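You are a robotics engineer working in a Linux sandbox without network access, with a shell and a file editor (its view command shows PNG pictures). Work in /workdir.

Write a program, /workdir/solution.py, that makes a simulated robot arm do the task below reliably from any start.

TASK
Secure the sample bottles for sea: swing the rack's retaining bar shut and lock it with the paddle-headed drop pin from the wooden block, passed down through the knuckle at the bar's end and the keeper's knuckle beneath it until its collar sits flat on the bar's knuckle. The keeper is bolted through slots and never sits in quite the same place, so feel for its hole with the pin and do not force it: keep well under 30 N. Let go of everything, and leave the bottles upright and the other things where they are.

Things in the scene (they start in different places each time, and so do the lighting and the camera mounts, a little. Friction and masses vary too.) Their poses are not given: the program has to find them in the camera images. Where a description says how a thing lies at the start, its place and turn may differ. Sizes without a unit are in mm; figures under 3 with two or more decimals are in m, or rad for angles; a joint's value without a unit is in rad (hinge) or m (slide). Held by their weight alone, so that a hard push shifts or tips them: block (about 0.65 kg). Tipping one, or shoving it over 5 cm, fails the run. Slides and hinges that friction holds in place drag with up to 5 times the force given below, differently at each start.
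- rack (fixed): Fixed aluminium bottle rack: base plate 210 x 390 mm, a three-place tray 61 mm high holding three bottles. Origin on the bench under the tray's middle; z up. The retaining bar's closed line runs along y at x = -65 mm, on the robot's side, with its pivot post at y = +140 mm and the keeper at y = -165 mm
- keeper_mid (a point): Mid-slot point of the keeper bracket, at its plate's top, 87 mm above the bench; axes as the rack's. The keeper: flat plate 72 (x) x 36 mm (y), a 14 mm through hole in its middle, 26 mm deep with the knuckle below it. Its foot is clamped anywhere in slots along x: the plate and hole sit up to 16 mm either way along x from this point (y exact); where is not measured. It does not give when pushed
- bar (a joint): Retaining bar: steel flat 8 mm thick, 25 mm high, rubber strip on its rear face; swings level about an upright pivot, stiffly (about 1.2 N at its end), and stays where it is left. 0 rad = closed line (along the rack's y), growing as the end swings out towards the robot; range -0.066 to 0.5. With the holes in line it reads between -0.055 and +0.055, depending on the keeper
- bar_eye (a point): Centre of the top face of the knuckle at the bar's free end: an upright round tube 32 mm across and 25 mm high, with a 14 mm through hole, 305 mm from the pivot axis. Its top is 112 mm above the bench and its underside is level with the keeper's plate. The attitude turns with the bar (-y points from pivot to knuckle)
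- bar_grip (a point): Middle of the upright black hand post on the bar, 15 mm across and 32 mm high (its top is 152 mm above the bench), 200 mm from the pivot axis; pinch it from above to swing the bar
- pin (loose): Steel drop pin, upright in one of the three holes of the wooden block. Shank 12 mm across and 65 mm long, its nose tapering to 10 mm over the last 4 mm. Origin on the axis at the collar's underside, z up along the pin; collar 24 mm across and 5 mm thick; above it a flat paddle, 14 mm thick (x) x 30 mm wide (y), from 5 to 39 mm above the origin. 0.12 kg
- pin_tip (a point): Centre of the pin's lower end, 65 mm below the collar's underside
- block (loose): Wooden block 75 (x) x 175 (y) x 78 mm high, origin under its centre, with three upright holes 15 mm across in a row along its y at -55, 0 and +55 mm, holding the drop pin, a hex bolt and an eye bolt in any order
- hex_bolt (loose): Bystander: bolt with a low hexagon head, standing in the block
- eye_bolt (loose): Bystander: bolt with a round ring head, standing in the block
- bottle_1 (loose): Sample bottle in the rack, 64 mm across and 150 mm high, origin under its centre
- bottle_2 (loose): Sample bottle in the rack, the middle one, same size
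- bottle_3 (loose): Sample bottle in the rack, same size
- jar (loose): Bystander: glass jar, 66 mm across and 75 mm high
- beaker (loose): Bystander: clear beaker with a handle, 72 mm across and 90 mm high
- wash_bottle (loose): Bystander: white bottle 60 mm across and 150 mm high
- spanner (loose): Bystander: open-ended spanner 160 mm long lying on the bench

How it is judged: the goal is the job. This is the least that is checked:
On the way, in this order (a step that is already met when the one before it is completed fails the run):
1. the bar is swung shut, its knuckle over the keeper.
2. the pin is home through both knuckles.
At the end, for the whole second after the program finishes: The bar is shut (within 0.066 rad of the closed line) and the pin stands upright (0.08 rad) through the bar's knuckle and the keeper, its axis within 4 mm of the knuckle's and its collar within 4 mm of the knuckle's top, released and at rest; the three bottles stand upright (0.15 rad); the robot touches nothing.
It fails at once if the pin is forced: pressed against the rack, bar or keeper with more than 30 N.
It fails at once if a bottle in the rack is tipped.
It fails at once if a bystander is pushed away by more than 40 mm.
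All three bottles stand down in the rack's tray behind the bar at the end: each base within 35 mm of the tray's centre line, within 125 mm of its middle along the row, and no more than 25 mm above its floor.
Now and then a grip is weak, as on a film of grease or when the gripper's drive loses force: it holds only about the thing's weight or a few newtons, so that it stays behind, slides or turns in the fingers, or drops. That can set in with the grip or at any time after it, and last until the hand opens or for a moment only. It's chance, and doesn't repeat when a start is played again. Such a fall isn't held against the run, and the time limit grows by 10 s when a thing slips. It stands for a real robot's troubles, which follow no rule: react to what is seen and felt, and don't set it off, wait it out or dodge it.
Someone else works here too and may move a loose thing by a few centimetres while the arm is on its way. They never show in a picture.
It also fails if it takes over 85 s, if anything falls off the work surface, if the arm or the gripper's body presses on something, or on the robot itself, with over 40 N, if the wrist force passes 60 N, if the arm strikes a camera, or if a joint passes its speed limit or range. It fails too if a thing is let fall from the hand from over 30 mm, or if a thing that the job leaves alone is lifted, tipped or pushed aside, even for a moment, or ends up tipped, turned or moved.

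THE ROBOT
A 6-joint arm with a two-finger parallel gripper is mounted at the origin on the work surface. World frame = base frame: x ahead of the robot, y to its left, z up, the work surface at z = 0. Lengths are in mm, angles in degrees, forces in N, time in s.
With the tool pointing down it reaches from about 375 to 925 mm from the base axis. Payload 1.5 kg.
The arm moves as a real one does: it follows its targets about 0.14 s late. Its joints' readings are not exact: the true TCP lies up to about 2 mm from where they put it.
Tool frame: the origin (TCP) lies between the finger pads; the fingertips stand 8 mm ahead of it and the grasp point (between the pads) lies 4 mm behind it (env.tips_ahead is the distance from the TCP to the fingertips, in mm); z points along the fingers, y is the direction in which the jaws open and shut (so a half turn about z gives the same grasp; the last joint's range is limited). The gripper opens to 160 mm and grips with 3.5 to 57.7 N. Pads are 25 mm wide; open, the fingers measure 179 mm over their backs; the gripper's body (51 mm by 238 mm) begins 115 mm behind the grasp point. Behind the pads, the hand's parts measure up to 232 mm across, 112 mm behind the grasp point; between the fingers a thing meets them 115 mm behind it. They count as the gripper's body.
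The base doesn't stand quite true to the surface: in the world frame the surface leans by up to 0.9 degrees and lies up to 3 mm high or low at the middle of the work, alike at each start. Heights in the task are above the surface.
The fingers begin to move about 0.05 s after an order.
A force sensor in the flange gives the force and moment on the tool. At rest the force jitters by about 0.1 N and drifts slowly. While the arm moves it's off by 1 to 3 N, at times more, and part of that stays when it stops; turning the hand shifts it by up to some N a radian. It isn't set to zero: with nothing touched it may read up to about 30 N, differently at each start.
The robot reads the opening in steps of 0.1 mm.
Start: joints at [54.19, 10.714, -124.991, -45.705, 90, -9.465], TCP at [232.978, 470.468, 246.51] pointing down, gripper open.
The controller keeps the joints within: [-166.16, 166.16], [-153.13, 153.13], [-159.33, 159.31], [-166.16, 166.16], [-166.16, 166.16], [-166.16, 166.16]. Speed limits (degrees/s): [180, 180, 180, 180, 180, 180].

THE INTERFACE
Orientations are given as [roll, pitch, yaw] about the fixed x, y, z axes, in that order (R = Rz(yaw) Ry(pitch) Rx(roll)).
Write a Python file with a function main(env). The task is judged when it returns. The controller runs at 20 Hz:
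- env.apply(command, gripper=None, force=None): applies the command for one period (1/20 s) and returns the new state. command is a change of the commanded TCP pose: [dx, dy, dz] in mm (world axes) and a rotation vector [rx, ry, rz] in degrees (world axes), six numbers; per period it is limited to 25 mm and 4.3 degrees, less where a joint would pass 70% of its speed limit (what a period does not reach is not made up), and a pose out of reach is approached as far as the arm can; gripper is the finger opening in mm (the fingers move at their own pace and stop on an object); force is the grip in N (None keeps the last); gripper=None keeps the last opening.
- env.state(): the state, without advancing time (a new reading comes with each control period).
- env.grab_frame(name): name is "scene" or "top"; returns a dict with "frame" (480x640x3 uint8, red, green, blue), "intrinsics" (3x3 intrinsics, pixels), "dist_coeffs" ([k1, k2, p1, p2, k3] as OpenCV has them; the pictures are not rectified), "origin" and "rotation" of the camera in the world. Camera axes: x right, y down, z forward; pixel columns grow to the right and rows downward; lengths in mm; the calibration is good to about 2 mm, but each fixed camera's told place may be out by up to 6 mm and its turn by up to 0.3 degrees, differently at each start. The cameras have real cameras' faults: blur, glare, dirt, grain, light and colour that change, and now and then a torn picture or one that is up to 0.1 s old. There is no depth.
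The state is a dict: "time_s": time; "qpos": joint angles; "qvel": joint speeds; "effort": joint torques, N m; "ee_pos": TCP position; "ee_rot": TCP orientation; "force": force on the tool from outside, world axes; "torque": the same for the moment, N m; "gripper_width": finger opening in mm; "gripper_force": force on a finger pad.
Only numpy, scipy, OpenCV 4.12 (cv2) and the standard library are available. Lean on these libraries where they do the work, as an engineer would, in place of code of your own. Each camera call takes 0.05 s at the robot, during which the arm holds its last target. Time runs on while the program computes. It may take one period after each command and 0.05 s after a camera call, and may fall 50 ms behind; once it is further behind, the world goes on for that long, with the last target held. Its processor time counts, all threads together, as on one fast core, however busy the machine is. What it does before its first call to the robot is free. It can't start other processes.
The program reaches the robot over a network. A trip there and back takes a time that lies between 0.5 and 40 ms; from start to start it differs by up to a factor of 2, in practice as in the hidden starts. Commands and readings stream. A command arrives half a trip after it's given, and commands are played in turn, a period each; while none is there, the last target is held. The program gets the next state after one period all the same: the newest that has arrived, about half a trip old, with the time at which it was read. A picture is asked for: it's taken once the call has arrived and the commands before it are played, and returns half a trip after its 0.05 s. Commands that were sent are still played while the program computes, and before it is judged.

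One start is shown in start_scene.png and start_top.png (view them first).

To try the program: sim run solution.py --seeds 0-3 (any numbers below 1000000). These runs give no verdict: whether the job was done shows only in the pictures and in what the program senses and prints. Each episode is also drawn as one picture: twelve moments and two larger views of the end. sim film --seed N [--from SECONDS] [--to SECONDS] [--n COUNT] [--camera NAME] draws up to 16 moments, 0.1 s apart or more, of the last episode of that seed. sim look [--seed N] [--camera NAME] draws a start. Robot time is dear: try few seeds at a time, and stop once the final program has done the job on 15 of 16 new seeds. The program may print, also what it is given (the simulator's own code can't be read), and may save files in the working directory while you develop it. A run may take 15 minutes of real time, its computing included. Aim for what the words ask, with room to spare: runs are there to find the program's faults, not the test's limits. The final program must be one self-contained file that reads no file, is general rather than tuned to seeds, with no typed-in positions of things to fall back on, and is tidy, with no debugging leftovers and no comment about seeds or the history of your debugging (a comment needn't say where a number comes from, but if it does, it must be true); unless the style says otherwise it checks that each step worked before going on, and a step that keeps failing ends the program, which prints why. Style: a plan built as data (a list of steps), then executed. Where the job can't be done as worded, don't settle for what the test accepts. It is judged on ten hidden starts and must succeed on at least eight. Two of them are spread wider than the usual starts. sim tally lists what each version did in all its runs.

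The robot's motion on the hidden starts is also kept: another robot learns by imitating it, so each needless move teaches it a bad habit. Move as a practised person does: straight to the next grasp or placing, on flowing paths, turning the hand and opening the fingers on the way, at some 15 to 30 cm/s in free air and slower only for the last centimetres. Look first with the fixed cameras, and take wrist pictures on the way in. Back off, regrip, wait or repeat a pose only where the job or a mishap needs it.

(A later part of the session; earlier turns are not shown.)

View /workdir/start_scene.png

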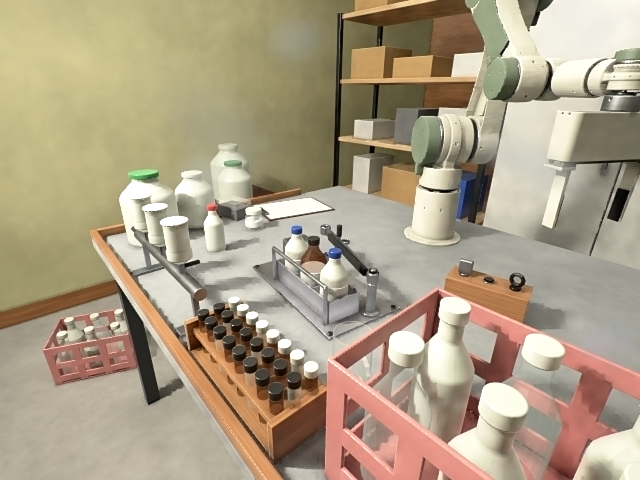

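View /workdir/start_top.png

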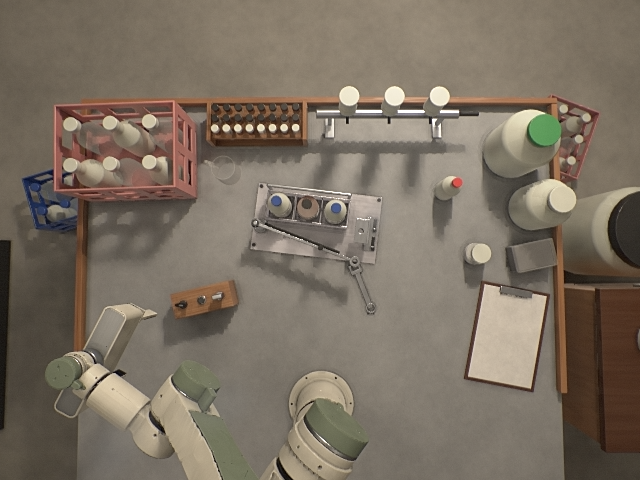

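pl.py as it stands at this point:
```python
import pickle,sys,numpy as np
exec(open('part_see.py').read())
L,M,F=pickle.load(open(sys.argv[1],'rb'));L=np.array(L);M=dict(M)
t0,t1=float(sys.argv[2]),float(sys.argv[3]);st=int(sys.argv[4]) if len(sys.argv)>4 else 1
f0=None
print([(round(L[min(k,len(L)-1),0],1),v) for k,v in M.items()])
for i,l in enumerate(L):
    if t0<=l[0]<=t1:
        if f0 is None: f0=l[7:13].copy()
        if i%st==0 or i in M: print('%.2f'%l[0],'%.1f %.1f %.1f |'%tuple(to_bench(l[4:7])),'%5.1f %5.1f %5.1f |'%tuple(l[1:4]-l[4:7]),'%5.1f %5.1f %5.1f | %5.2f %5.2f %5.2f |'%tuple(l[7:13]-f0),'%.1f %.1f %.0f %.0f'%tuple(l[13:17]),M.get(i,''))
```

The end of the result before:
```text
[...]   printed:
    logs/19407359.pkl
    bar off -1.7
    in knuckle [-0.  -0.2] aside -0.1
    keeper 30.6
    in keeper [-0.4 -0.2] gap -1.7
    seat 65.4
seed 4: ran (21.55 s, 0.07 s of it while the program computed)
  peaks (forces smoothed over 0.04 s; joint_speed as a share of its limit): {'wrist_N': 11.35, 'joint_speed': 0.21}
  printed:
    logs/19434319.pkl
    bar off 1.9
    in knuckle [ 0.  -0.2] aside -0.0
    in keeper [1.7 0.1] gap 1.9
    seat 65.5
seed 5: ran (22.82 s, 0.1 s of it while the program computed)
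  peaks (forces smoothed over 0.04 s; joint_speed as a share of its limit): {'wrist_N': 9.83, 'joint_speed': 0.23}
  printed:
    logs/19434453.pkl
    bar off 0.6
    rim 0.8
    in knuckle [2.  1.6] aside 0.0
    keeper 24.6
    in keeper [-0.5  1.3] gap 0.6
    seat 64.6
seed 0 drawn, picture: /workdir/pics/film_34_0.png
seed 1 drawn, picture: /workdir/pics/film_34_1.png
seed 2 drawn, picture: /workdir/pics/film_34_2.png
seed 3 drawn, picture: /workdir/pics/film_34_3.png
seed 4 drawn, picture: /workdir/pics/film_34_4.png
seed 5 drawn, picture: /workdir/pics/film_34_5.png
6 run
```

```bash
cd /workdir; python3 pl.py logs/19407510.pkl 12.9 20 1; python3 pl.py logs/19408003.pkl 16 22 2;python3 pl.py logs/19407359.pkl 16.3 18.5 1
```

View /workdir/pics/film_34_0.png

```text
[(np.float64(0.3), 'grip_post'), (np.float64(4.0), 'swing_bar'), (np.float64(5.6), 'reach_pin'), (np.float64(8.2), 'grip_pin'), (np.float64(9.2), 'carry_pin'), (np.float64(12.8), 'enter_knuckle'), (np.float64(17.9), 'enter_keeper'), (np.float64(19.6), 'seat_pin'), (np.float64(20.5), 'let_go')]
12.91 503.1 -301.2 224.1 |  -0.6  -0.2  -3.9 |   0.0   0.0   0.0 |  0.00  0.00  0.00 | 13.8 40.0 0 40 
12.96 503.4 -301.6 223.6 |  -0.8   0.1  -4.6 |   0.3  -0.1   0.6 | -0.00 -0.00 -0.00 | 13.8 40.0 0 40 
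13.01 503.2 -301.6 222.4 |  -0.6   0.1  -4.4 |   0.3  -0.5   0.1 |  0.00  0.01 -0.00 | 13.8 40.0 0 40 
13.06 502.8 -301.4 220.8 |  -0.3  -0.0  -4.0 |   0.1   0.2  -0.1 |  0.01  0.01  0.00 | 13.8 40.0 0 40 
13.11 502.6 -301.4 219.4 |  -0.1  -0.1  -3.6 |   0.1   0.6  -0.4 |  0.02  0.02 -0.01 | 13.8 40.0 0 40 
13.16 502.5 -301.4 218.1 |   0.0  -0.1  -3.4 |   0.2   0.1   0.0 |  0.01  0.02 -0.01 | 13.8 40.0 0 40 
13.21 502.6 -301.5 216.9 |  -0.0  -0.0  -3.4 |   0.2  -0.1   0.0 |  0.01  0.02 -0.00 | 13.8 40.0 0 40 
13.26 502.6 -301.5 215.8 |  -0.0   0.0  -3.3 |  -0.1   0.2  -0.2 |  0.01  0.02  0.00 | 13.8 40.0 0 40 
13.31 502.6 -301.6 214.7 |  -0.0   0.1  -3.3 |  -0.0  -0.1  -0.3 |  0.01  0.02 -0.00 | 13.8 40.0 0 40 
13.36 502.6 -301.5 213.6 |  -0.1   0.1  -3.3 |  -0.0   0.0  -0.2 |  0.00  0.02 -0.01 | 13.8 40.0 0 40 
13.41 502.6 -301.5 212.4 |  -0.0   0.1  -3.3 |  -0.1   0.1  -0.2 |  0.01  0.03  0.00 | 13.8 40.0 0 40 
13.46 502.6 -301.6 211.3 |  -0.0   0.1  -3.3 |  -0.4   0.4   0.3 |  0.01  0.03  0.00 | 13.8 40.0 0 40 
13.51 502.6 -301.6 210.2 |  -0.0   0.1  -3.3 |  -0.4   0.5  -0.1 |  0.01  0.03 -0.00 | 13.8 40.0 0 40 
13.56 502.6 -301.6 209.1 |  -0.0   0.1  -3.3 |  -0.4   0.2  -0.1 |  0.01  0.02 -0.00 | 13.8 40.0 0 40 
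13.61 502.6 -301.6 208.0 |  -0.0   0.1  -3.3 |  -0.1   0.3  -0.2 |  0.00  0.02  0.00 | 13.8 40.0 0 40 
13.66 502.6 -301.6 206.9 |  -0.0   0.1  -3.3 |  -0.0  -0.2  -0.2 | -0.00  0.00 -0.00 | 13.8 40.0 0 40 
13.71 502.6 -301.6 205.8 |  -0.0   0.1  -3.3 |  -0.2  -0.1  -0.2 |  0.00  0.02  0.00 | 13.8 40.0 0 40 
13.76 502.6 -301.6 204.7 |  -0.0   0.1  -3.3 |   0.1  -0.0  -0.2 |  0.01 -0.00 -0.00 | 13.8 40.0 0 40 
13.81 502.6 -301.6 203.6 |  -0.0   0.1  -3.3 |  -0.4  -0.1   0.0 |  0.01  0.01 -0.00 | 13.8 40.0 0 40 
13.86 502.6 -301.6 202.5 |  -0.0   0.1  -3.3 |  -0.4   0.1  -0.1 |  0.01  0.02 -0.01 | 13.8 40.0 0 40 
13.91 502.6 -301.6 201.4 |  -0.0   0.1  -2.9 |  -0.3   0.1   0.2 |  0.02  0.01 -0.01 | 13.8 40.0 0 40 
13.96 502.6 -301.6 200.3 |   0.0   0.1  -2.5 |  -1.0   0.0   0.5 |  0.01  0.03 -0.00 | 13.8 40.0 0 40 
14.01 502.5 -301.6 199.3 |   0.1   0.1  -2.1 |  -0.4   0.2   0.2 |  0.01  0.02 -0.00 | 13.8 40.0 0 40 
14.06 502.4 -301.5 198.4 |   0.1   0.0  -2.0 |  -0.2   0.7  -0.1 |  0.03  0.02 -0.00 | 13.8 40.0 0 40 
14.11 502.5 -301.6 197.8 |   0.1   0.1  -2.0 |  -0.1   0.4   0.2 |  0.02  0.02  0.00 | 13.8 40.0 0 40 
14.16 502.6 -301.7 197.2 |  -0.0   0.2  -2.1 |  -0.1   0.5  -0.0 |  0.01  0.01 -0.01 | 13.8 40.0 0 40 
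14.21 502.6 -301.7 196.5 |  -0.0   0.2  -2.2 |   0.1   0.2   0.2 |  0.01  0.02  0.01 | 13.8 40.0 0 40 
14.26 502.6 -301.7 195.8 |  -0.0   0.2  -2.2 |  -0.2   0.0  -0.3 |  0.01  0.02 -0.00 | 13.8 40.0 0 40 
14.31 502.6 -301.7 195.1 |  -0.0   0.2  -2.2 |  -0.2   0.3   0.1 |  0.02  0.02 -0.01 | 13.8 40.0 0 40 
14.36 502.9 -301.9 194.8 |  -0.3   0.4  -2.6 |  -0.5   0.2   2.2 |  0.08  0.11 -0.00 | 13.8 40.0 0 40 
14.41 503.4 -302.3 194.8 |  -0.8   0.8  -3.2 |  -0.7   0.8   5.8 |  0.21  0.26 -0.01 | 13.8 40.0 0 40 
14.46 503.8 -302.7 194.8 |  -1.3   1.2  -0.7 |  -1.0   0.7   7.4 |  0.22  0.31  0.00 | 13.8 40.0 0 40 
14.51 504.2 -303.0 194.7 |  -1.6   1.5  -0.6 |  -1.0   1.1  10.0 |  0.27  0.36 -0.00 | 13.8 40.0 0 40 
14.56 504.1 -302.9 194.8 |  -1.5   1.4  -0.7 |  -0.3   0.0   7.1 |  0.02  0.04  0.00 | 13.8 40.0 0 40 
14.61 503.9 -302.8 194.8 |  -1.3   1.9  -0.5 |   0.6  -0.7   5.0 | -0.19 -0.20 -0.00 | 13.8 40.0 0 40 
14.66 503.6 -302.6 194.8 |  -1.5   1.9  -0.4 |   0.2  -0.6   4.8 | -0.19 -0.19  0.00 | 13.8 40.0 0 40 
14.71 503.4 -302.4 194.8 |  -1.7   1.6  -0.3 |   0.6  -0.5   4.6 | -0.20 -0.17 -0.00 | 13.8 40.0 0 40 
14.76 503.0 -302.1 194.8 |  -1.7   1.0  -0.2 |   0.6  -0.5   3.8 | -0.16 -0.17  0.01 | 13.8 40.0 0 40 
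14.81 502.6 -301.8 194.8 |  -1.5   0.2  -0.2 |   0.8  -0.2   4.2 | -0.18 -0.14  0.01 | 13.8 40.0 0 40 
14.86 502.2 -301.5 194.8 |  -1.1  -0.6  -0.2 |   0.3  -0.6   3.8 | -0.18 -0.15 -0.00 | 13.8 40.0 0 40 
14.91 502.0 -301.3 194.8 |  -0.8  -1.2  -0.1 |   0.4  -0.4   3.9 | -0.15 -0.15  0.01 | 13.8 40.0 0 40 
14.96 501.9 -301.3 194.8 |  -0.5  -1.6  -0.1 |   0.7  -0.0   4.3 | -0.06 -0.21 -0.00 | 13.8 40.0 0 40 
15.01 501.9 -301.4 194.8 |  -0.1  -1.8  -0.0 |   0.7   0.1   5.0 |  0.06 -0.28  0.01 | 13.8 40.0 0 40 
15.06 501.7 -301.6 194.8 |   0.4  -1.9   0.1 |   0.6   0.9   5.5 |  0.16 -0.20 -0.00 | 13.8 40.0 0 40 
15.11 501.6 -301.8 194.8 |   0.9  -1.8   0.2 |   0.3   1.0   5.1 |  0.22 -0.08 -0.01 | 13.8 40.0 0 40 
15.16 501.7 -302.2 194.8 |   1.4  -1.5   0.3 |  -0.4   1.0   4.7 |  0.24  0.05  0.01 | 13.8 40.0 0 40 
15.21 501.8 -302.7 194.8 |   1.6  -0.9   0.3 |  -0.5   0.6   4.5 |  0.21  0.11 -0.01 | 13.8 40.0 0 40 
15.26 502.1 -303.1 194.8 |   1.8  -0.4   0.4 |  -0.6   0.6   4.2 |  0.18  0.15 -0.00 | 13.8 40.0 0 40 
15.31 502.4 -303.4 194.8 |   1.9   0.2   0.5 |  -0.7   0.6   3.8 |  0.14  0.15 -0.00 | 13.8 40.0 0 40 
15.36 502.7 -303.7 194.8 |   1.9   0.7   0.5 |  -0.4   0.3   3.4 |  0.13  0.15 -0.01 | 13.8 40.0 0 40 
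15.41 503.0 -303.9 194.9 |   2.0   1.3   0.5 |  -0.6   0.1   3.6 |  0.10  0.16  0.00 | 13.8 40.0 0 40 
15.46 503.2 -303.9 194.9 |   2.0   1.7   0.5 |  -0.5   0.2   3.1 | -0.02  0.18 -0.00 | 13.8 40.0 0 40 
15.51 503.6 -303.7 194.9 |   1.8   1.9   0.5 |  -0.6  -0.5   2.2 | -0.11  0.12 -0.00 | 13.8 40.0 0 40 
15.56 503.9 -303.2 194.9 |   1.4   1.9   0.4 |  -0.5  -0.9   1.9 | -0.13  0.08  0.00 | 13.8 40.0 0 40 
15.61 504.3 -302.6 194.9 |   1.1   1.8   0.3 |  -0.2  -0.5   1.8 | -0.10  0.07 -0.01 | 13.8 40.0 0 40 
15.66 504.6 -302.1 194.9 |   0.7   1.7   0.2 |   0.3  -0.5   1.4 | -0.10  0.05 -0.01 | 13.8 40.0 0 40 
15.71 504.9 -301.7 194.9 |   0.3   1.7   0.1 |   0.2  -0.2   2.2 | -0.10  0.06 -0.00 | 13.8 40.0 0 40 
15.76 505.2 -301.2 194.8 |  -0.2   1.6   0.1 |   0.4  -0.3   2.0 | -0.12  0.06 -0.00 | 13.8 40.0 0 40 
15.81 505.3 -300.9 194.8 |  -0.6   1.7   0.0 |  -0.1  -0.6   2.6 | -0.15  0.05 -0.00 | 13.8 40.0 0 40 
15.86 505.3 -300.5 194.8 |  -0.9   1.6  -0.0 |   0.0  -0.6   2.6 | -0.20  0.01 -0.00 | 13.8 40.0 0 40 
15.91 505.2 -300.0 194.8 |  -1.1   1.4  -0.0 |   0.2  -0.1   2.5 | -0.18 -0.04 -0.00 | 13.8 40.0 0 40 
15.96 504.9 -299.4 194.7 |  -1.3   1.0  -0.0 |   0.3  -0.2   2.3 | -0.15 -0.07  0.00 | 13.8 40.0 0 40 
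16.01 504.3 -298.6 194.3 |  -1.1   0.4   0.3 |   0.0  -0.0   0.7 | -0.01 -0.02  0.00 | 13.8 40.0 0 40 
16.06 503.2 -297.6 193.3 |   1.1  -1.0   1.3 |   0.3  -0.0  -0.9 |  0.04  0.04 -0.00 | 13.8 40.0 0 40 
16.11 502.6 -297.2 192.9 |   1.8  -1.4   1.0 |  -0.5   0.2  -0.9 |  0.03  0.07 -0.01 | 13.8 40.0 0 40 
16.16 503.0 -297.4 193.3 |   1.4  -1.2  -0.1 |   0.2   0.1  -0.5 |  0.00 -0.01  0.00 | 13.8 40.0 0 40 
16.21 503.4 -297.8 193.7 |   0.9  -0.8  -1.2 |  -0.1  -0.3  -0.4 | -0.01  0.01 -0.00 | 13.8 40.0 0 40 
16.26 503.8 -297.9 193.7 |   0.5  -0.7  -1.9 |   0.2   0.1  -0.1 |  0.01  0.00 -0.01 | 13.8 40.0 0 40 
16.31 504.0 -298.1 193.2 |   0.3  -0.5  -2.1 |  -0.2  -0.3  -0.1 | -0.00  0.03  0.00 | 13.8 40.0 0 40 
16.36 504.1 -298.2 192.6 |   0.2  -0.4  -2.2 |  -0.1  -0.1  -0.3 |  0.01  0.04  0.00 | 13.8 40.0 0 40 
16.41 504.4 -298.4 192.0 |  -0.1  -0.1  -2.3 |  -0.5  -0.1  -0.2 |  0.01  0.02  0.00 | 13.8 40.0 0 40 
16.46 504.6 -298.7 191.5 |  -0.3   0.1  -2.5 |  -0.5   0.1   0.3 |  0.13  0.13 -0.01 | 13.8 40.0 0 40 
16.51 504.7 -298.7 190.7 |  -0.4   0.1  -2.4 |  -0.8   1.2   1.3 |  0.21  0.17 -0.01 | 13.8 40.0 0 40 
16.56 505.0 -298.8 190.4 |  -0.7   0.2  -2.8 |  -1.6   1.7   3.7 |  0.53  0.47  0.00 | 13.8 40.0 0 40 
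16.61 505.1 -298.8 189.8 |  -0.7   0.2  -0.1 |  -0.3   1.1   0.3 |  0.34  0.20 -0.01 | 13.8 40.0 0 40 
16.66 504.2 -298.6 188.3 |   0.1  -0.0   1.4 |  -0.3   0.2  -0.9 | -0.01  0.04 -0.00 | 13.8 40.0 0 40 
16.71 503.7 -298.5 187.9 |   0.6  -0.1   1.8 |  -0.8   0.5  -1.2 |  0.02  0.10 -0.00 | 13.8 40.0 0 40 
16.76 504.5 -298.6 188.8 |  -0.6   0.1   0.7 |   0.4   0.6   0.1 |  0.03 -0.07 -0.00 | 13.8 40.0 0 40 
16.81 504.3 -298.7 189.0 |  -0.9   0.3   0.3 |  -0.1   0.3   0.0 |  0.01  0.00 -0.01 | 13.8 40.0 0 40 
16.86 504.0 -298.5 188.8 |  -1.0   0.1   0.3 |  -0.1   0.0  -0.8 |  0.01  0.05 -0.00 | 13.8 40.0 0 40 
16.91 504.1 -298.4 189.1 |  -1.6  -0.0  -0.3 |   0.6  -0.0  -0.2 | -0.00 -0.02 -0.00 | 13.8 40.0 0 40 
16.96 503.8 -298.2 189.1 |  -1.7  -0.3  -0.5 |   0.1  -0.4  -0.3 | -0.02 -0.01 -0.01 | 13.8 40.0 0 40 
17.01 503.2 -297.8 188.7 |  -1.5  -0.9  -0.3 |   0.3  -0.5  -0.6 | -0.02 -0.01  0.00 | 13.8 40.0 0 40 
17.06 503.1 -297.6 188.6 |  -1.8  -1.4  -0.4 |   1.2   0.0  -0.3 |  0.00 -0.28 -0.00 | 13.8 40.0 0 40 
17.11 502.9 -297.8 188.7 |  -2.0  -1.5  -0.7 |   1.4   0.2   0.3 | -0.00 -0.40 -0.00 | 13.8 40.0 0 40 
17.16 502.8 -297.9 188.6 |  -2.2  -1.6  -0.9 |   1.7   0.5   0.2 |  0.10 -0.55 -0.00 | 13.8 40.0 0 40 
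17.21 502.5 -298.1 188.5 |  -2.2  -1.8  -1.0 |   2.2   0.8  -0.1 |  0.26 -0.60 -0.01 | 13.8 40.0 0 40 
17.26 502.1 -298.2 188.3 |  -2.1  -2.1  -0.9 |   2.0   1.3   0.2 |  0.41 -0.60  0.00 | 13.8 40.0 0 40 
17.31 501.6 -298.3 188.0 |  -1.8  -2.3  -0.8 |   1.7   1.7  -0.2 |  0.54 -0.62  0.00 | 13.8 40.0 0 40 
17.36 501.2 -298.5 187.8 |   0.4   0.2  -0.6 |   2.1   1.9  -0.4 |  0.65 -0.67 -0.00 | 13.8 40.0 0 40 
17.41 501.0 -298.7 187.7 |   0.7   0.5  -1.2 |   2.1   2.5   0.0 |  0.88 -0.64  0.00 | 13.8 40.0 0 40 
17.46 501.1 -298.7 187.7 |   0.6   0.6  -1.9 |   1.9   2.9   0.2 |  0.90 -0.56 -0.01 | 13.8 40.0 0 40 
17.51 501.2 -298.6 187.4 |   0.6   0.6  -2.3 |   1.6   2.6   0.1 |  0.90 -0.47  0.00 | 13.8 40.0 0 40 
17.56 501.3 -298.6 186.7 |   0.6   0.7  -2.3 |   1.1   2.8  -0.4 |  0.86 -0.39  0.01 | 13.8 40.0 0 40 
17.61 501.4 -298.5 186.0 |   0.5   0.7  -2.3 |   1.1   3.1  -0.1 |  0.83 -0.37  0.00 | 13.8 40.0 0 40 
17.66 501.4 -298.5 185.1 |   0.6   0.8  -2.1 |   0.8   2.7  -0.0 |  0.76 -0.36 -0.00 | 13.8 40.0 0 40 
17.71 501.5 -298.4 184.4 |   0.6   0.8  -2.1 |   0.4   2.1  -0.1 |  0.71 -0.33 -0.00 | 13.8 40.0 0 40 
17.76 501.5 -298.4 183.6 |   0.6   0.8  -2.0 |   0.5   2.2  -0.0 |  0.65 -0.30 -0.00 | 13.8 40.0 0 40 
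17.81 501.5 -298.3 182.9 |   0.5   0.8  -2.0 |   0.7   2.0   0.1 |  0.58 -0.27  0.00 | 13.8 40.0 0 40 
17.86 501.5 -298.3 182.2 |   0.5   0.8  -2.0 |   0.8   2.2  -0.2 |  0.51 -0.24 -0.01 | 13.8 40.0 0 40 
17.91 501.6 -298.2 181.5 |   0.0   0.9  -1.7 |   0.6   1.9  -0.2 |  0.47 -0.21 -0.00 | 13.8 40.0 0 40 enter_keeper
17.96 501.6 -298.2 180.8 |  -0.5   0.9  -1.4 |   0.6   1.7   0.2 |  0.39 -0.21  0.00 | 13.8 40.0 0 40 
18.01 501.5 -298.1 180.3 |  -0.9   1.0  -1.3 |   1.0   1.1  -0.0 |  0.31 -0.33 -0.00 | 13.8 40.0 0 40 
18.06 501.4 -298.0 180.0 |  -1.3   1.0  -1.4 |   1.4   0.8   0.0 |  0.25 -0.40 -0.01 | 13.8 40.0 0 40 
18.11 501.2 -297.8 179.7 |  -1.6   0.8  -1.5 |   1.4   0.8   0.1 |  0.22 -0.40 -0.00 | 13.8 40.0 0 40 
18.16 500.9 -297.4 179.3 |  -1.8   0.5  -1.5 |   1.7   0.5  -0.4 |  0.11 -0.55 -0.01 | 13.8 40.0 0 40 
18.21 500.5 -297.3 179.1 |  -1.3   0.5  -2.5 |   1.5   0.1  -0.1 | -0.02 -0.51  0.00 | 14.0 6.0 0 6 
18.26 500.2 -297.2 178.8 |  -1.0   0.4  -3.5 |   1.4  -0.4   0.2 | -0.07 -0.48  0.01 | 14.0 6.0 0 6 
18.31 500.1 -297.2 178.3 |  -0.9   0.3  -4.2 |   1.7  -0.5   0.7 | -0.08 -0.48  0.00 | 14.0 6.0 0 6 
18.36 500.0 -297.1 177.2 |  -0.7   0.3  -4.4 |   1.8  -0.5   0.9 | -0.10 -0.50 -0.00 | 14.0 6.0 0 6 
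18.41 499.7 -297.0 175.7 |  -0.4   0.1  -4.2 |   1.5  -0.4   0.6 | -0.10 -0.48  0.01 | 14.0 6.0 0 6 
18.46 499.6 -296.9 174.2 |  -0.2   0.0  -3.9 |   1.4  -0.4   0.2 | -0.09 -0.49  0.01 | 14.0 6.0 0 6 
18.51 499.4 -296.9 172.7 |  -0.0  -0.0  -3.7 |   1.5  -0.1   0.2 | -0.09 -0.48  0.00 | 14.0 6.0 0 6 
18.56 499.4 -296.9 171.4 |   0.0  -0.0  -3.6 |   1.0  -0.2   0.8 | -0.09 -0.48 -0.00 | 14.0 6.0 0 6 
18.61 499.4 -296.9 170.1 |   0.0   0.0  -3.0 |   1.3   0.1   0.1 | -0.08 -0.46  0.00 | 14.0 6.0 0 6 
18.66 499.4 -296.9 168.9 |   0.1   0.0  -2.5 |   1.8  -0.1  -0.4 | -0.09 -0.48 -0.01 | 14.0 6.0 0 6 
18.71 499.4 -296.9 167.7 |   0.2  -0.0  -2.1 |   1.6   0.1   0.1 | -0.09 -0.47 -0.00 | 14.0 6.0 0 6 
18.76 499.4 -296.9 166.9 |   0.2  -0.0  -1.9 |   1.3  -0.1   0.2 | -0.08 -0.45 -0.00 | 14.0 6.0 0 6 
18.81 499.4 -296.9 166.2 |   0.2   0.0  -1.9 |   1.5   0.4   0.3 | -0.06 -0.39 -0.00 | 14.0 6.0 0 6 
18.86 499.4 -297.0 165.5 |   0.3   0.1  -1.9 |   1.2   0.4  -0.0 | -0.06 -0.35  0.01 | 14.0 6.0 0 6 
18.91 499.4 -297.0 164.9 |   0.3   0.2  -2.0 |   1.4  -0.3   0.0 | -0.06 -0.33 -0.01 | 14.0 6.0 0 6 
18.96 499.4 -297.0 164.2 |   0.3   0.2  -2.0 |   1.1  -0.1   0.1 | -0.05 -0.30 -0.01 | 14.0 6.0 0 6 
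19.01 499.4 -297.0 163.5 |   0.3   0.2  -2.0 |   0.8  -0.4  -0.4 | -0.05 -0.27 -0.00 | 14.0 6.0 0 6 
19.06 499.4 -297.1 162.8 |   0.3   0.2  -2.0 |   0.8  -0.4   0.2 | -0.04 -0.26  0.01 | 14.0 6.0 0 6 
19.11 499.4 -297.1 162.0 |   0.3   0.2  -2.0 |   0.8  -0.4   0.1 | -0.04 -0.23 -0.00 | 14.0 6.0 0 6 
19.16 499.4 -297.1 161.3 |   0.3   0.2  -2.0 |   0.4  -0.1   0.2 | -0.03 -0.21  0.01 | 14.0 6.0 0 6 
19.21 499.4 -297.1 160.6 |   0.3   0.2  -1.9 |   0.5   0.1   0.1 | -0.02 -0.19 -0.00 | 14.0 6.0 0 6 
19.26 499.4 -297.1 159.9 |   0.3   0.2  -1.9 |   0.2   0.2  -0.1 | -0.02 -0.18 -0.01 | 14.0 6.0 0 6 
19.31 499.5 -297.1 159.2 |   0.3   0.2  -1.9 |   0.2  -0.0  -0.2 | -0.03 -0.15  0.00 | 14.0 6.0 0 6 
19.36 499.5 -297.1 158.5 |   0.3   0.2  -1.9 |   0.1  -0.2  -0.9 | -0.02 -0.13  0.00 | 14.0 6.0 0 6 
19.41 499.5 -297.1 157.8 |   0.3   0.2  -1.9 |   0.2  -0.0  -0.3 | -0.01 -0.11 -0.00 | 14.0 6.0 0 6 
19.46 499.5 -297.1 157.1 |   0.3   0.2  -1.9 |   0.1   0.2  -0.1 | -0.02 -0.11 -0.00 | 14.0 6.0 0 6 
19.51 499.5 -297.1 156.4 |   0.3   0.2  -1.9 |   0.4  -0.1   0.0 | -0.02 -0.09 -0.01 | 14.0 6.0 0 6 
19.56 499.5 -297.1 155.7 |   0.3   0.2  -3.0 |   0.6   0.0  -0.0 | -0.01 -0.08 -0.01 | 14.0 6.0 0 6 seat_pin
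19.61 499.5 -297.2 155.0 |   0.3   0.3  -4.0 |   0.3   0.7  -0.3 |  0.02 -0.02 -0.00 | 14.0 6.0 0 6 
19.66 499.6 -297.3 154.1 |   0.1   0.4  -4.9 |  -0.2   0.8   0.4 |  0.02  0.01 -0.01 | 14.0 6.0 0 6 
19.71 499.7 -297.3 152.7 |   0.1   0.5  -5.2 |  -0.1   0.0   0.5 |  0.01  0.01 -0.00 | 14.0 6.0 0 6 
19.76 499.6 -297.3 150.9 |   0.2   0.4  -5.2 |  -0.2   0.0   0.1 |  0.01  0.01 -0.00 | 14.0 6.0 0 6 
19.81 499.5 -297.1 149.0 |   0.3   0.3  -5.0 |   0.3  -0.1  -0.5 | -0.02 -0.05  0.00 | 14.0 6.0 0 6 
19.86 499.5 -297.1 147.2 |   0.2   0.3  -4.9 |  -0.1  -0.2  -0.4 |  0.01 -0.03  0.00 | 14.0 6.0 0 6 
19.91 499.5 -297.2 145.4 |   0.3   0.3  -4.9 |  -0.1  -0.2  -0.1 |  0.00 -0.03  0.00 | 14.0 6.0 0 6 
19.96 499.5 -297.2 143.7 |   0.2   0.3  -4.9 |   0.0  -0.1   0.4 | -0.00 -0.01 -0.00 | 14.0 6.0 0 6 
[(np.float64(0.3), 'grip_post'), (np.float64(4.2), 'swing_bar'), (np.float64(5.7), 'reach_pin'), (np.float64(9.0), 'grip_pin'), (np.float64(10.0), 'carry_pin'), (np.float64(14.3), 'enter_knuckle'), (np.float64(17.6), 'enter_keeper'), (np.float64(20.8), 'seat_pin'), (np.float64(21.8), 'let_go')]
16.00 601.0 -331.8 191.9 |   0.0   0.1  -2.1 |   0.0   0.0   0.0 |  0.00  0.00  0.00 | 13.8 40.0 0 40 
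16.10 601.0 -331.8 190.5 |  -0.0   0.1  -2.1 |  -0.4   0.7   0.9 |  0.06  0.05  0.00 | 13.8 40.0 0 40 
16.20 601.7 -331.9 190.0 |  -0.7   0.2  -3.0 |  -1.3   2.0   5.4 |  0.57  0.53 -0.00 | 13.8 40.0 0 40 
16.30 600.9 -331.3 187.4 |   0.1  -0.4   1.9 |   1.5   0.8  -0.3 |  0.14 -0.22 -0.01 | 13.8 40.0 0 40 
16.40 601.0 -331.4 187.8 |   0.1   0.2   1.2 |   1.5   0.6  -0.3 |  0.17 -0.17 -0.01 | 13.8 40.0 0 40 
16.50 600.8 -331.3 188.1 |  -0.7   0.3   0.5 |   1.6   0.5  -0.9 |  0.18 -0.29 -0.01 | 13.8 40.0 0 40 
16.60 600.7 -331.2 188.4 |  -1.1  -0.6  -0.4 |   1.5   0.6  -0.2 |  0.19 -0.35 -0.01 | 13.8 40.0 0 40 
16.70 600.3 -330.9 188.2 |  -0.7  -1.8  -0.6 |   1.7   1.0  -0.1 |  0.21 -0.41 -0.01 | 13.8 40.0 0 40 
16.80 600.3 -331.1 188.2 |  -0.1  -2.3  -1.0 |   1.7   1.6  -0.2 |  0.54 -0.45 -0.01 | 13.8 40.0 0 40 
16.90 600.4 -331.5 187.8 |   0.6  -2.4  -1.0 |   1.9   2.2   1.0 |  0.73 -0.57 -0.00 | 13.8 40.0 0 40 
17.00 600.9 -331.9 186.9 |  -0.3   0.2  -0.3 |   1.5   3.4   0.5 |  1.21 -0.28 -0.01 | 13.8 40.0 0 40 
17.10 600.9 -332.0 186.2 |  -0.2   0.5  -0.9 |   2.1   4.1  -1.2 |  1.21 -0.53 -0.01 | 13.8 40.0 0 40 
17.20 601.0 -331.9 186.1 |  -0.1   0.8  -2.2 |   1.0   4.7   0.9 |  1.46 -0.26  0.00 | 13.8 40.0 0 40 
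17.30 600.9 -331.7 185.0 |   0.0   0.9  -2.5 |   1.4   4.4   0.9 |  1.33 -0.36 -0.01 | 13.8 40.0 0 40 
17.40 601.0 -331.6 183.5 |   0.1   1.1  -2.4 |   1.5   3.9   0.7 |  1.16 -0.41 -0.01 | 13.8 40.0 0 40 
17.50 601.0 -331.4 182.0 |   0.2   1.2  -2.4 |   2.0   2.9   0.2 |  0.96 -0.44 -0.01 | 13.8 40.0 0 40 
17.55 601.0 -331.4 181.3 |  -0.3   1.1  -2.1 |   1.9   2.9   0.5 |  0.85 -0.45 -0.00 | 13.8 40.0 0 40 enter_keeper
17.60 601.0 -331.3 180.6 |  -0.8   1.0  -1.8 |   2.3   2.2   0.7 |  0.73 -0.49 -0.01 | 13.8 40.0 0 40 
17.70 600.7 -331.1 179.7 |  -1.5   0.8  -1.6 |   2.7   1.7   0.1 |  0.62 -0.70 -0.01 | 13.8 40.0 0 40 
17.80 599.8 -331.0 178.9 |  -0.9   0.7  -2.5 |   1.9   0.3   0.4 |  0.19 -0.60 -0.01 | 14.0 6.0 0 6 
17.90 599.5 -330.9 178.2 |  -0.6   0.6  -4.3 |   2.2   0.4   0.8 |  0.11 -0.65 -0.00 | 14.0 6.0 0 6 
18.00 599.4 -330.8 175.9 |  -0.3   0.6  -4.5 |   2.6  -0.2   0.6 | -0.01 -0.74 -0.02 | 14.2 6.1 0 6 
18.10 599.4 -330.5 173.0 |  -0.1   0.2  -4.1 |   3.0   0.5   0.4 | -0.01 -0.79 -0.01 | 14.2 6.1 0 6 
18.20 599.4 -330.5 170.2 |   0.1   0.1  -3.8 |   3.2  -0.1   0.8 | -0.01 -0.81 -0.01 | 14.2 6.1 0 6 
18.30 600.2 -331.5 169.3 |  -0.7   1.2  -0.6 |   0.2   1.3   9.1 |  0.24 -0.05 -0.00 | 14.0 6.0 0 6 
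18.40 600.6 -332.0 169.2 |  -1.0   1.6  -0.6 |   0.6   0.6   8.6 |  0.08 -0.14 -0.00 | 13.8 40.0 0 40 
18.50 600.2 -331.9 169.3 |   0.2   1.5  -0.1 |   1.4   0.2   6.1 | -0.18 -0.44 -0.01 | 13.8 40.0 0 40 
18.60 600.2 -331.8 169.3 |   1.2   1.6   0.1 |   1.9  -0.4   4.8 | -0.27 -0.51 -0.01 | 13.8 40.0 0 40 
18.70 600.3 -331.9 169.3 |   2.0   1.6   0.2 |   1.8  -1.1   3.5 | -0.35 -0.51 -0.02 | 13.8 40.0 0 40 
18.80 600.5 -331.7 169.4 |   2.7   1.5   0.1 |   0.6  -0.6   3.3 | -0.33 -0.11 -0.01 | 13.8 40.0 0 40 
18.90 601.4 -331.3 169.4 |   0.8   1.1   0.1 |  -0.3  -0.3   3.9 | -0.18  0.22 -0.00 | 13.8 40.0 0 40 
19.00 601.9 -331.0 169.4 |  -0.5   0.7   0.2 |  -0.4  -0.7   3.4 | -0.34  0.11 -0.00 | 13.8 40.0 0 40 
19.10 601.8 -330.9 169.4 |  -1.3   0.6   0.2 |   0.1  -1.3   4.1 | -0.49 -0.02 -0.00 | 13.8 40.0 0 40 
19.20 601.3 -330.7 169.4 |  -1.7   0.2   0.2 |   1.2  -2.7   2.6 | -0.89 -0.39 -0.00 | 13.8 40.0 0 40 
19.30 600.6 -330.5 169.5 |  -1.9  -0.3  -0.1 |   4.4  -4.6  -0.9 | -1.58 -1.21 -0.02 | 13.8 40.0 0 40 
19.40 599.8 -330.7 169.5 |  -2.0  -0.6  -0.6 |   4.0  -4.2  -0.3 | -1.40 -1.12 -0.02 | 13.8 40.0 0 40 
19.50 599.3 -330.8 169.4 |  -2.4  -0.8  -1.0 |   4.2  -3.6   0.6 | -1.20 -1.10 -0.03 | 13.8 40.0 0 40 
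19.60 598.9 -331.0 169.3 |  -2.9  -1.0  -1.2 |   4.1  -3.0   1.9 | -1.00 -1.19 -0.03 | 13.8 40.0 0 40 
19.70 598.1 -331.2 169.2 |  -3.0  -1.1  -1.2 |   4.4  -2.5   2.7 | -0.83 -1.28 -0.03 | 13.8 40.0 0 40 
19.80 595.6 -331.5 167.6 |   1.4   0.1   0.3 |   3.7  -3.2   0.5 | -1.04 -1.03 -0.02 | 13.8 40.0 0 40 
19.90 594.8 -330.7 166.5 |   2.4  -0.9   0.0 |   2.6  -1.2  -0.8 | -0.50 -0.63 -0.01 | 14.2 6.0 0 6 
20.00 595.1 -331.1 166.0 |   2.2  -0.6  -0.9 |   1.1  -1.0   0.0 | -0.20 -0.19 -0.01 | 14.0 6.0 0 6 
20.10 595.8 -331.3 165.1 |   1.5  -0.3  -1.4 |  -0.0   0.3   2.1 |  0.07  0.13 -0.00 | 14.0 6.0 0 6 
20.20 596.1 -331.3 163.3 |   1.2  -0.4  -1.0 |   0.7   0.1  -0.7 | -0.14 -0.17 -0.01 | 14.0 6.0 0 6 
20.30 596.5 -331.5 162.2 |   0.8  -0.2  -1.3 |   0.1  -0.2  -0.4 | -0.05  0.01 -0.01 | 14.0 6.0 0 6 
20.40 597.1 -331.7 161.4 |   0.2   0.0  -1.9 |   0.4   0.1  -0.3 | -0.05  0.01 -0.01 | 14.0 6.0 0 6 
20.50 597.4 -331.8 160.3 |  -0.1   0.1  -2.1 |  -0.1   0.5  -0.3 |  0.01  0.08  0.00 | 14.0 6.0 0 6 
20.60 597.4 -331.8 158.8 |  -0.1   0.1  -2.1 |   0.2   0.3  -0.3 | -0.03  0.05 -0.00 | 14.0 6.0 0 6 
20.70 597.4 -331.7 157.4 |  -0.1   0.0  -2.1 |   0.5   0.5  -0.4 | -0.02  0.03 -0.02 | 14.0 6.0 0 6 
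20.80 597.4 -331.7 156.0 |  -0.0   0.1  -2.1 |   0.1   0.1  -0.1 | -0.03  0.04 -0.01 | 14.0 6.0 0 6 
20.85 597.4 -331.7 155.3 |  -0.0   0.1  -3.1 |   0.1  -0.1  -0.2 | -0.03  0.03 -0.01 | 14.0 6.0 0 6 seat_pin
20.90 597.4 -331.7 154.6 |  -0.0   0.1  -4.2 |  -0.5  -0.4   0.2 |  0.04  0.10 -0.01 | 14.0 6.0 0 6 
21.00 597.5 -331.7 152.1 |  -0.1  -0.0  -5.2 |  -0.0   0.6   0.5 |  0.10  0.15 -0.00 | 14.0 6.0 0 6 
21.10 597.3 -331.7 148.5 |  -0.0   0.1  -5.1 |   0.3   0.6  -0.0 |  0.01  0.08 -0.00 | 14.0 6.0 0 6 
21.20 597.3 -331.7 144.9 |   0.0   0.0  -5.0 |  -0.6   0.3  -0.0 |  0.01  0.05 -0.01 | 14.0 6.0 0 6 
21.30 597.3 -331.7 141.4 |   0.0   0.0  -5.0 |  -0.3   1.0  -0.3 |  0.02  0.11 -0.01 | 14.0 6.0 0 6 
21.40 597.3 -331.7 137.9 |   0.1   0.0  -5.0 |  -0.2   0.3  -0.5 |  0.07  0.14 -0.00 | 14.0 6.0 0 6 
21.50 597.2 -331.7 134.4 |   0.1   0.0  -5.0 |   0.2   0.6  -0.0 |  0.11  0.16 -0.01 | 14.0 6.0 0 6 
21.60 597.2 -331.6 130.9 |   0.1  -0.0  -3.7 |  -0.9   0.4   0.1 |  0.12  0.20 -0.01 | 14.0 6.0 0 6 
21.70 598.2 -331.7 129.3 |  -0.9  -0.0  -0.7 |  -4.9   4.6  10.7 |  1.18  1.34  0.02 | 14.0 6.0 0 6 
21.75 598.4 -331.8 129.3 |  -1.1   0.1  -0.6 |  -6.9   5.8  13.4 |  1.47  1.95  0.03 | 13.9 20.0 46 20 let_go
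21.80 598.5 -332.1 129.1 |  -1.2   0.4  -0.4 |   0.8  -0.8   2.0 | -0.10 -0.05 -0.01 | 16.2 0.0 46 20 
21.90 597.7 -331.9 128.3 |  -0.4   0.2   0.4 |   0.5  -0.9   1.2 | -0.05  0.01 -0.01 | 32.7 0.0 46 20 
22.00 597.7 -331.9 128.6 |  -0.4   0.2   1.4 |   0.6  -0.6   1.1 | -0.06  0.01 -0.01 | 44.3 0.0 46 20 
[(np.float64(0.3), 'grip_post'), (np.float64(3.7), 'swing_bar'), (np.float64(5.2), 'reach_pin'), (np.float64(8.0), 'grip_pin'), (np.float64(9.0), 'carry_pin'), (np.float64(12.9), 'enter_knuckle'), (np.float64(15.0), 'enter_keeper'), (np.float64(17.0), 'seat_pin'), (np.float64(18.4), 'let_go')]
16.30 503.1 -209.6 163.7 |   0.3   0.4   1.1 |   0.0   0.0   0.0 |  0.00  0.00  0.00 | 13.8 40.0 0 40 
16.35 503.0 -209.4 163.6 |   0.4   0.3   1.1 |   0.2   0.2  -2.1 | -0.04 -0.03  0.00 | 13.8 40.0 0 40 
16.40 503.1 -209.4 163.8 |   0.8   0.3   0.7 |  -0.5   0.1  -1.4 | -0.00  0.08  0.01 | 13.8 40.0 0 40 
16.45 503.0 -209.4 163.8 |   1.3   0.3   0.5 |   0.2  -0.0  -1.7 | -0.05 -0.09  0.00 | 13.8 40.0 0 40 
16.50 503.0 -209.4 163.9 |   1.7   0.3   0.2 |   0.0  -0.0  -1.3 | -0.07 -0.07  0.01 | 13.8 40.0 0 40 
16.55 503.1 -209.5 163.9 |   2.1   0.4  -0.1 |  -0.7   0.2  -1.3 |  0.04  0.17  0.01 | 13.8 40.0 0 40 
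16.60 503.2 -209.5 163.8 |   2.4   0.4  -0.3 |  -2.4   1.0  -0.6 |  0.14  0.60  0.02 | 13.8 40.0 0 40 
16.65 503.4 -209.5 163.6 |   2.7   0.5  -0.3 |  -3.2   0.5  -0.3 |  0.10  0.86  0.02 | 13.8 40.0 0 40 
16.70 503.6 -209.6 163.1 |   3.0   0.5  -0.0 |  -4.0   0.2  -0.1 |  0.08  1.12  0.03 | 13.8 40.0 0 40 
16.75 503.8 -209.6 162.7 |  -0.2   0.0   0.4 |  -4.8   0.2  -0.4 |  0.08  1.45  0.02 | 13.8 40.0 0 40 
16.80 504.4 -209.3 162.5 |  -0.9  -0.3  -0.1 |  -3.0   0.7  -1.1 |  0.03  1.06  0.03 | 14.2 6.0 0 6 
16.85 504.3 -209.3 162.5 |  -0.8  -0.3  -0.8 |  -4.0   0.1  -1.6 |  0.00  1.12  0.02 | 14.2 6.1 0 6 
16.90 504.2 -209.2 162.6 |  -0.8  -0.3  -1.5 |  -3.7   0.4  -0.7 | -0.01  1.09  0.01 | 14.2 6.0 0 6 
16.95 504.0 -209.2 162.4 |  -0.7  -0.3  -2.1 |  -4.2   0.6  -0.2 |  0.02  1.08  0.03 | 14.2 6.0 0 6 
17.00 504.0 -209.2 162.0 |  -0.7  -0.3  -3.5 |  -3.6   0.5  -0.2 |  0.03  1.06  0.01 | 14.2 6.0 0 6 seat_pin
17.05 503.9 -209.3 161.3 |  -0.6  -0.3  -4.5 |  -3.7   0.7  -0.1 |  0.03  1.05  0.01 | 14.0 6.0 0 6 
17.10 504.0 -209.4 160.3 |  -0.7  -0.2  -5.3 |  -3.4   0.8   0.1 |  0.08  1.08  0.02 | 14.2 6.0 0 6 
17.15 503.9 -209.4 158.8 |  -0.6  -0.2  -5.4 |  -3.2   1.0  -0.5 |  0.08  1.04  0.02 | 14.0 6.0 0 6 
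17.20 503.7 -209.4 156.9 |  -0.5  -0.2  -5.3 |  -2.8   0.9  -0.6 |  0.06  0.93  0.02 | 14.0 6.0 0 6 
17.25 503.6 -209.4 155.0 |  -0.4  -0.2  -5.2 |  -2.8   0.1  -1.1 |  0.07  0.88  0.02 | 14.0 6.0 0 6 
17.30 503.6 -209.4 153.2 |  -0.3  -0.1  -5.1 |  -2.6   0.3  -0.9 |  0.07  0.84  0.02 | 14.0 6.0 0 6 
17.35 503.5 -209.4 151.4 |  -0.3  -0.1  -5.1 |  -2.6   0.3  -0.5 |  0.08  0.83  0.02 | 14.0 6.0 0 6 
17.40 503.5 -209.5 149.7 |  -0.3  -0.1  -5.1 |  -3.0   0.5  -1.0 |  0.08  0.80  0.03 | 14.0 6.0 0 6 
17.45 503.5 -209.5 147.9 |  -0.3  -0.1  -5.1 |  -2.7   0.5  -1.0 |  0.07  0.80  0.01 | 14.0 6.0 0 6 
17.50 503.5 -209.5 146.2 |  -0.3  -0.1  -5.1 |  -2.9   0.5  -0.9 |  0.09  0.80  0.01 | 14.0 6.0 0 6 
17.55 503.5 -209.5 144.4 |  -0.2  -0.1  -5.1 |  -3.0   0.4  -0.7 |  0.08  0.79  0.02 | 14.0 6.0 0 6 
17.60 503.5 -209.5 142.7 |  -0.2  -0.1  -5.1 |  -2.7   1.0  -0.5 |  0.10  0.80  0.01 | 14.0 6.0 0 6 
17.65 503.4 -209.5 141.0 |  -0.2  -0.1  -5.1 |  -2.4   0.3  -0.7 |  0.09  0.80  0.01 | 14.0 6.0 0 6 
17.70 503.4 -209.5 139.2 |  -0.2  -0.1  -5.1 |  -1.9   0.9  -0.2 |  0.11  0.80  0.01 | 14.0 6.0 0 6 
17.75 503.4 -209.5 137.5 |  -0.2  -0.1  -3.9 |  -2.3   0.4  -0.4 |  0.12  0.78  0.02 | 14.0 6.0 0 6 
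17.80 503.4 -209.5 135.7 |  -0.2  -0.1  -2.6 |  -2.2   0.8  -0.3 |  0.09  0.70  0.01 | 14.0 6.0 0 6 
17.85 503.3 -209.4 134.3 |  -0.1  -0.2  -1.6 |  -2.4   1.2  -0.7 |  0.08  0.59  0.01 | 14.0 6.0 0 6 
17.90 503.3 -209.5 133.6 |  -0.1  -0.1  -1.3 |  -2.5   0.6  -0.8 |  0.12  0.65  0.01 | 14.0 6.0 0 6 
17.95 503.3 -209.5 133.1 |  -0.1  -0.1  -1.3 |  -2.5   1.0  -0.6 |  0.15  0.69  0.01 | 14.0 6.0 0 6 
18.00 503.3 -209.5 132.7 |  -0.1  -0.1  -1.4 |  -2.2   0.9  -0.4 |  0.17  0.73  0.01 | 14.0 6.0 0 6 
18.05 503.3 -209.6 132.4 |  -0.1  -0.0  -1.5 |  -2.7   0.8  -0.6 |  0.18  0.74  0.01 | 14.0 6.0 0 6 
18.10 503.3 -209.6 132.0 |  -0.1  -0.0  -1.5 |  -3.0   0.9  -0.5 |  0.20  0.74  0.02 | 14.0 6.0 0 6 
18.15 503.3 -209.6 131.5 |  -0.1  -0.0  -1.5 |  -2.3   0.5  -0.2 |  0.20  0.73  0.01 | 14.0 6.0 0 6 
18.20 503.3 -209.6 131.1 |  -0.1  -0.0  -1.5 |  -2.2   0.6  -0.4 |  0.20  0.73  0.00 | 14.0 6.0 0 6 
18.25 503.3 -209.6 130.6 |  -0.1   0.0  -1.5 |  -2.0   0.8  -0.5 |  0.20  0.73  0.01 | 14.0 6.0 0 6 
18.30 503.3 -209.6 130.1 |  -0.1   0.0  -1.5 |  -2.1   1.2  -0.4 |  0.20  0.71  0.02 | 14.0 6.0 0 6 
18.35 503.5 -209.8 130.0 |  -0.2   0.2  -1.8 |  -4.8   2.3   4.8 |  0.58  1.42  0.03 | 14.0 6.0 0 6 
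18.40 503.6 -210.1 130.0 |  -0.4   0.5  -0.6 |  -6.8   2.7   8.8 |  0.74  1.87  0.04 | 14.0 6.0 0 6 
18.45 503.7 -210.3 129.9 |  -0.5   0.7  -0.6 |  -8.7   4.1  12.9 |  1.09  2.48  0.05 | 13.9 20.0 46 20 let_go
18.50 504.2 -209.8 129.8 |  -1.0   0.2  -0.5 |   0.1   1.8   0.8 |  0.31  0.36  0.01 | 16.2 0.0 46 20
```

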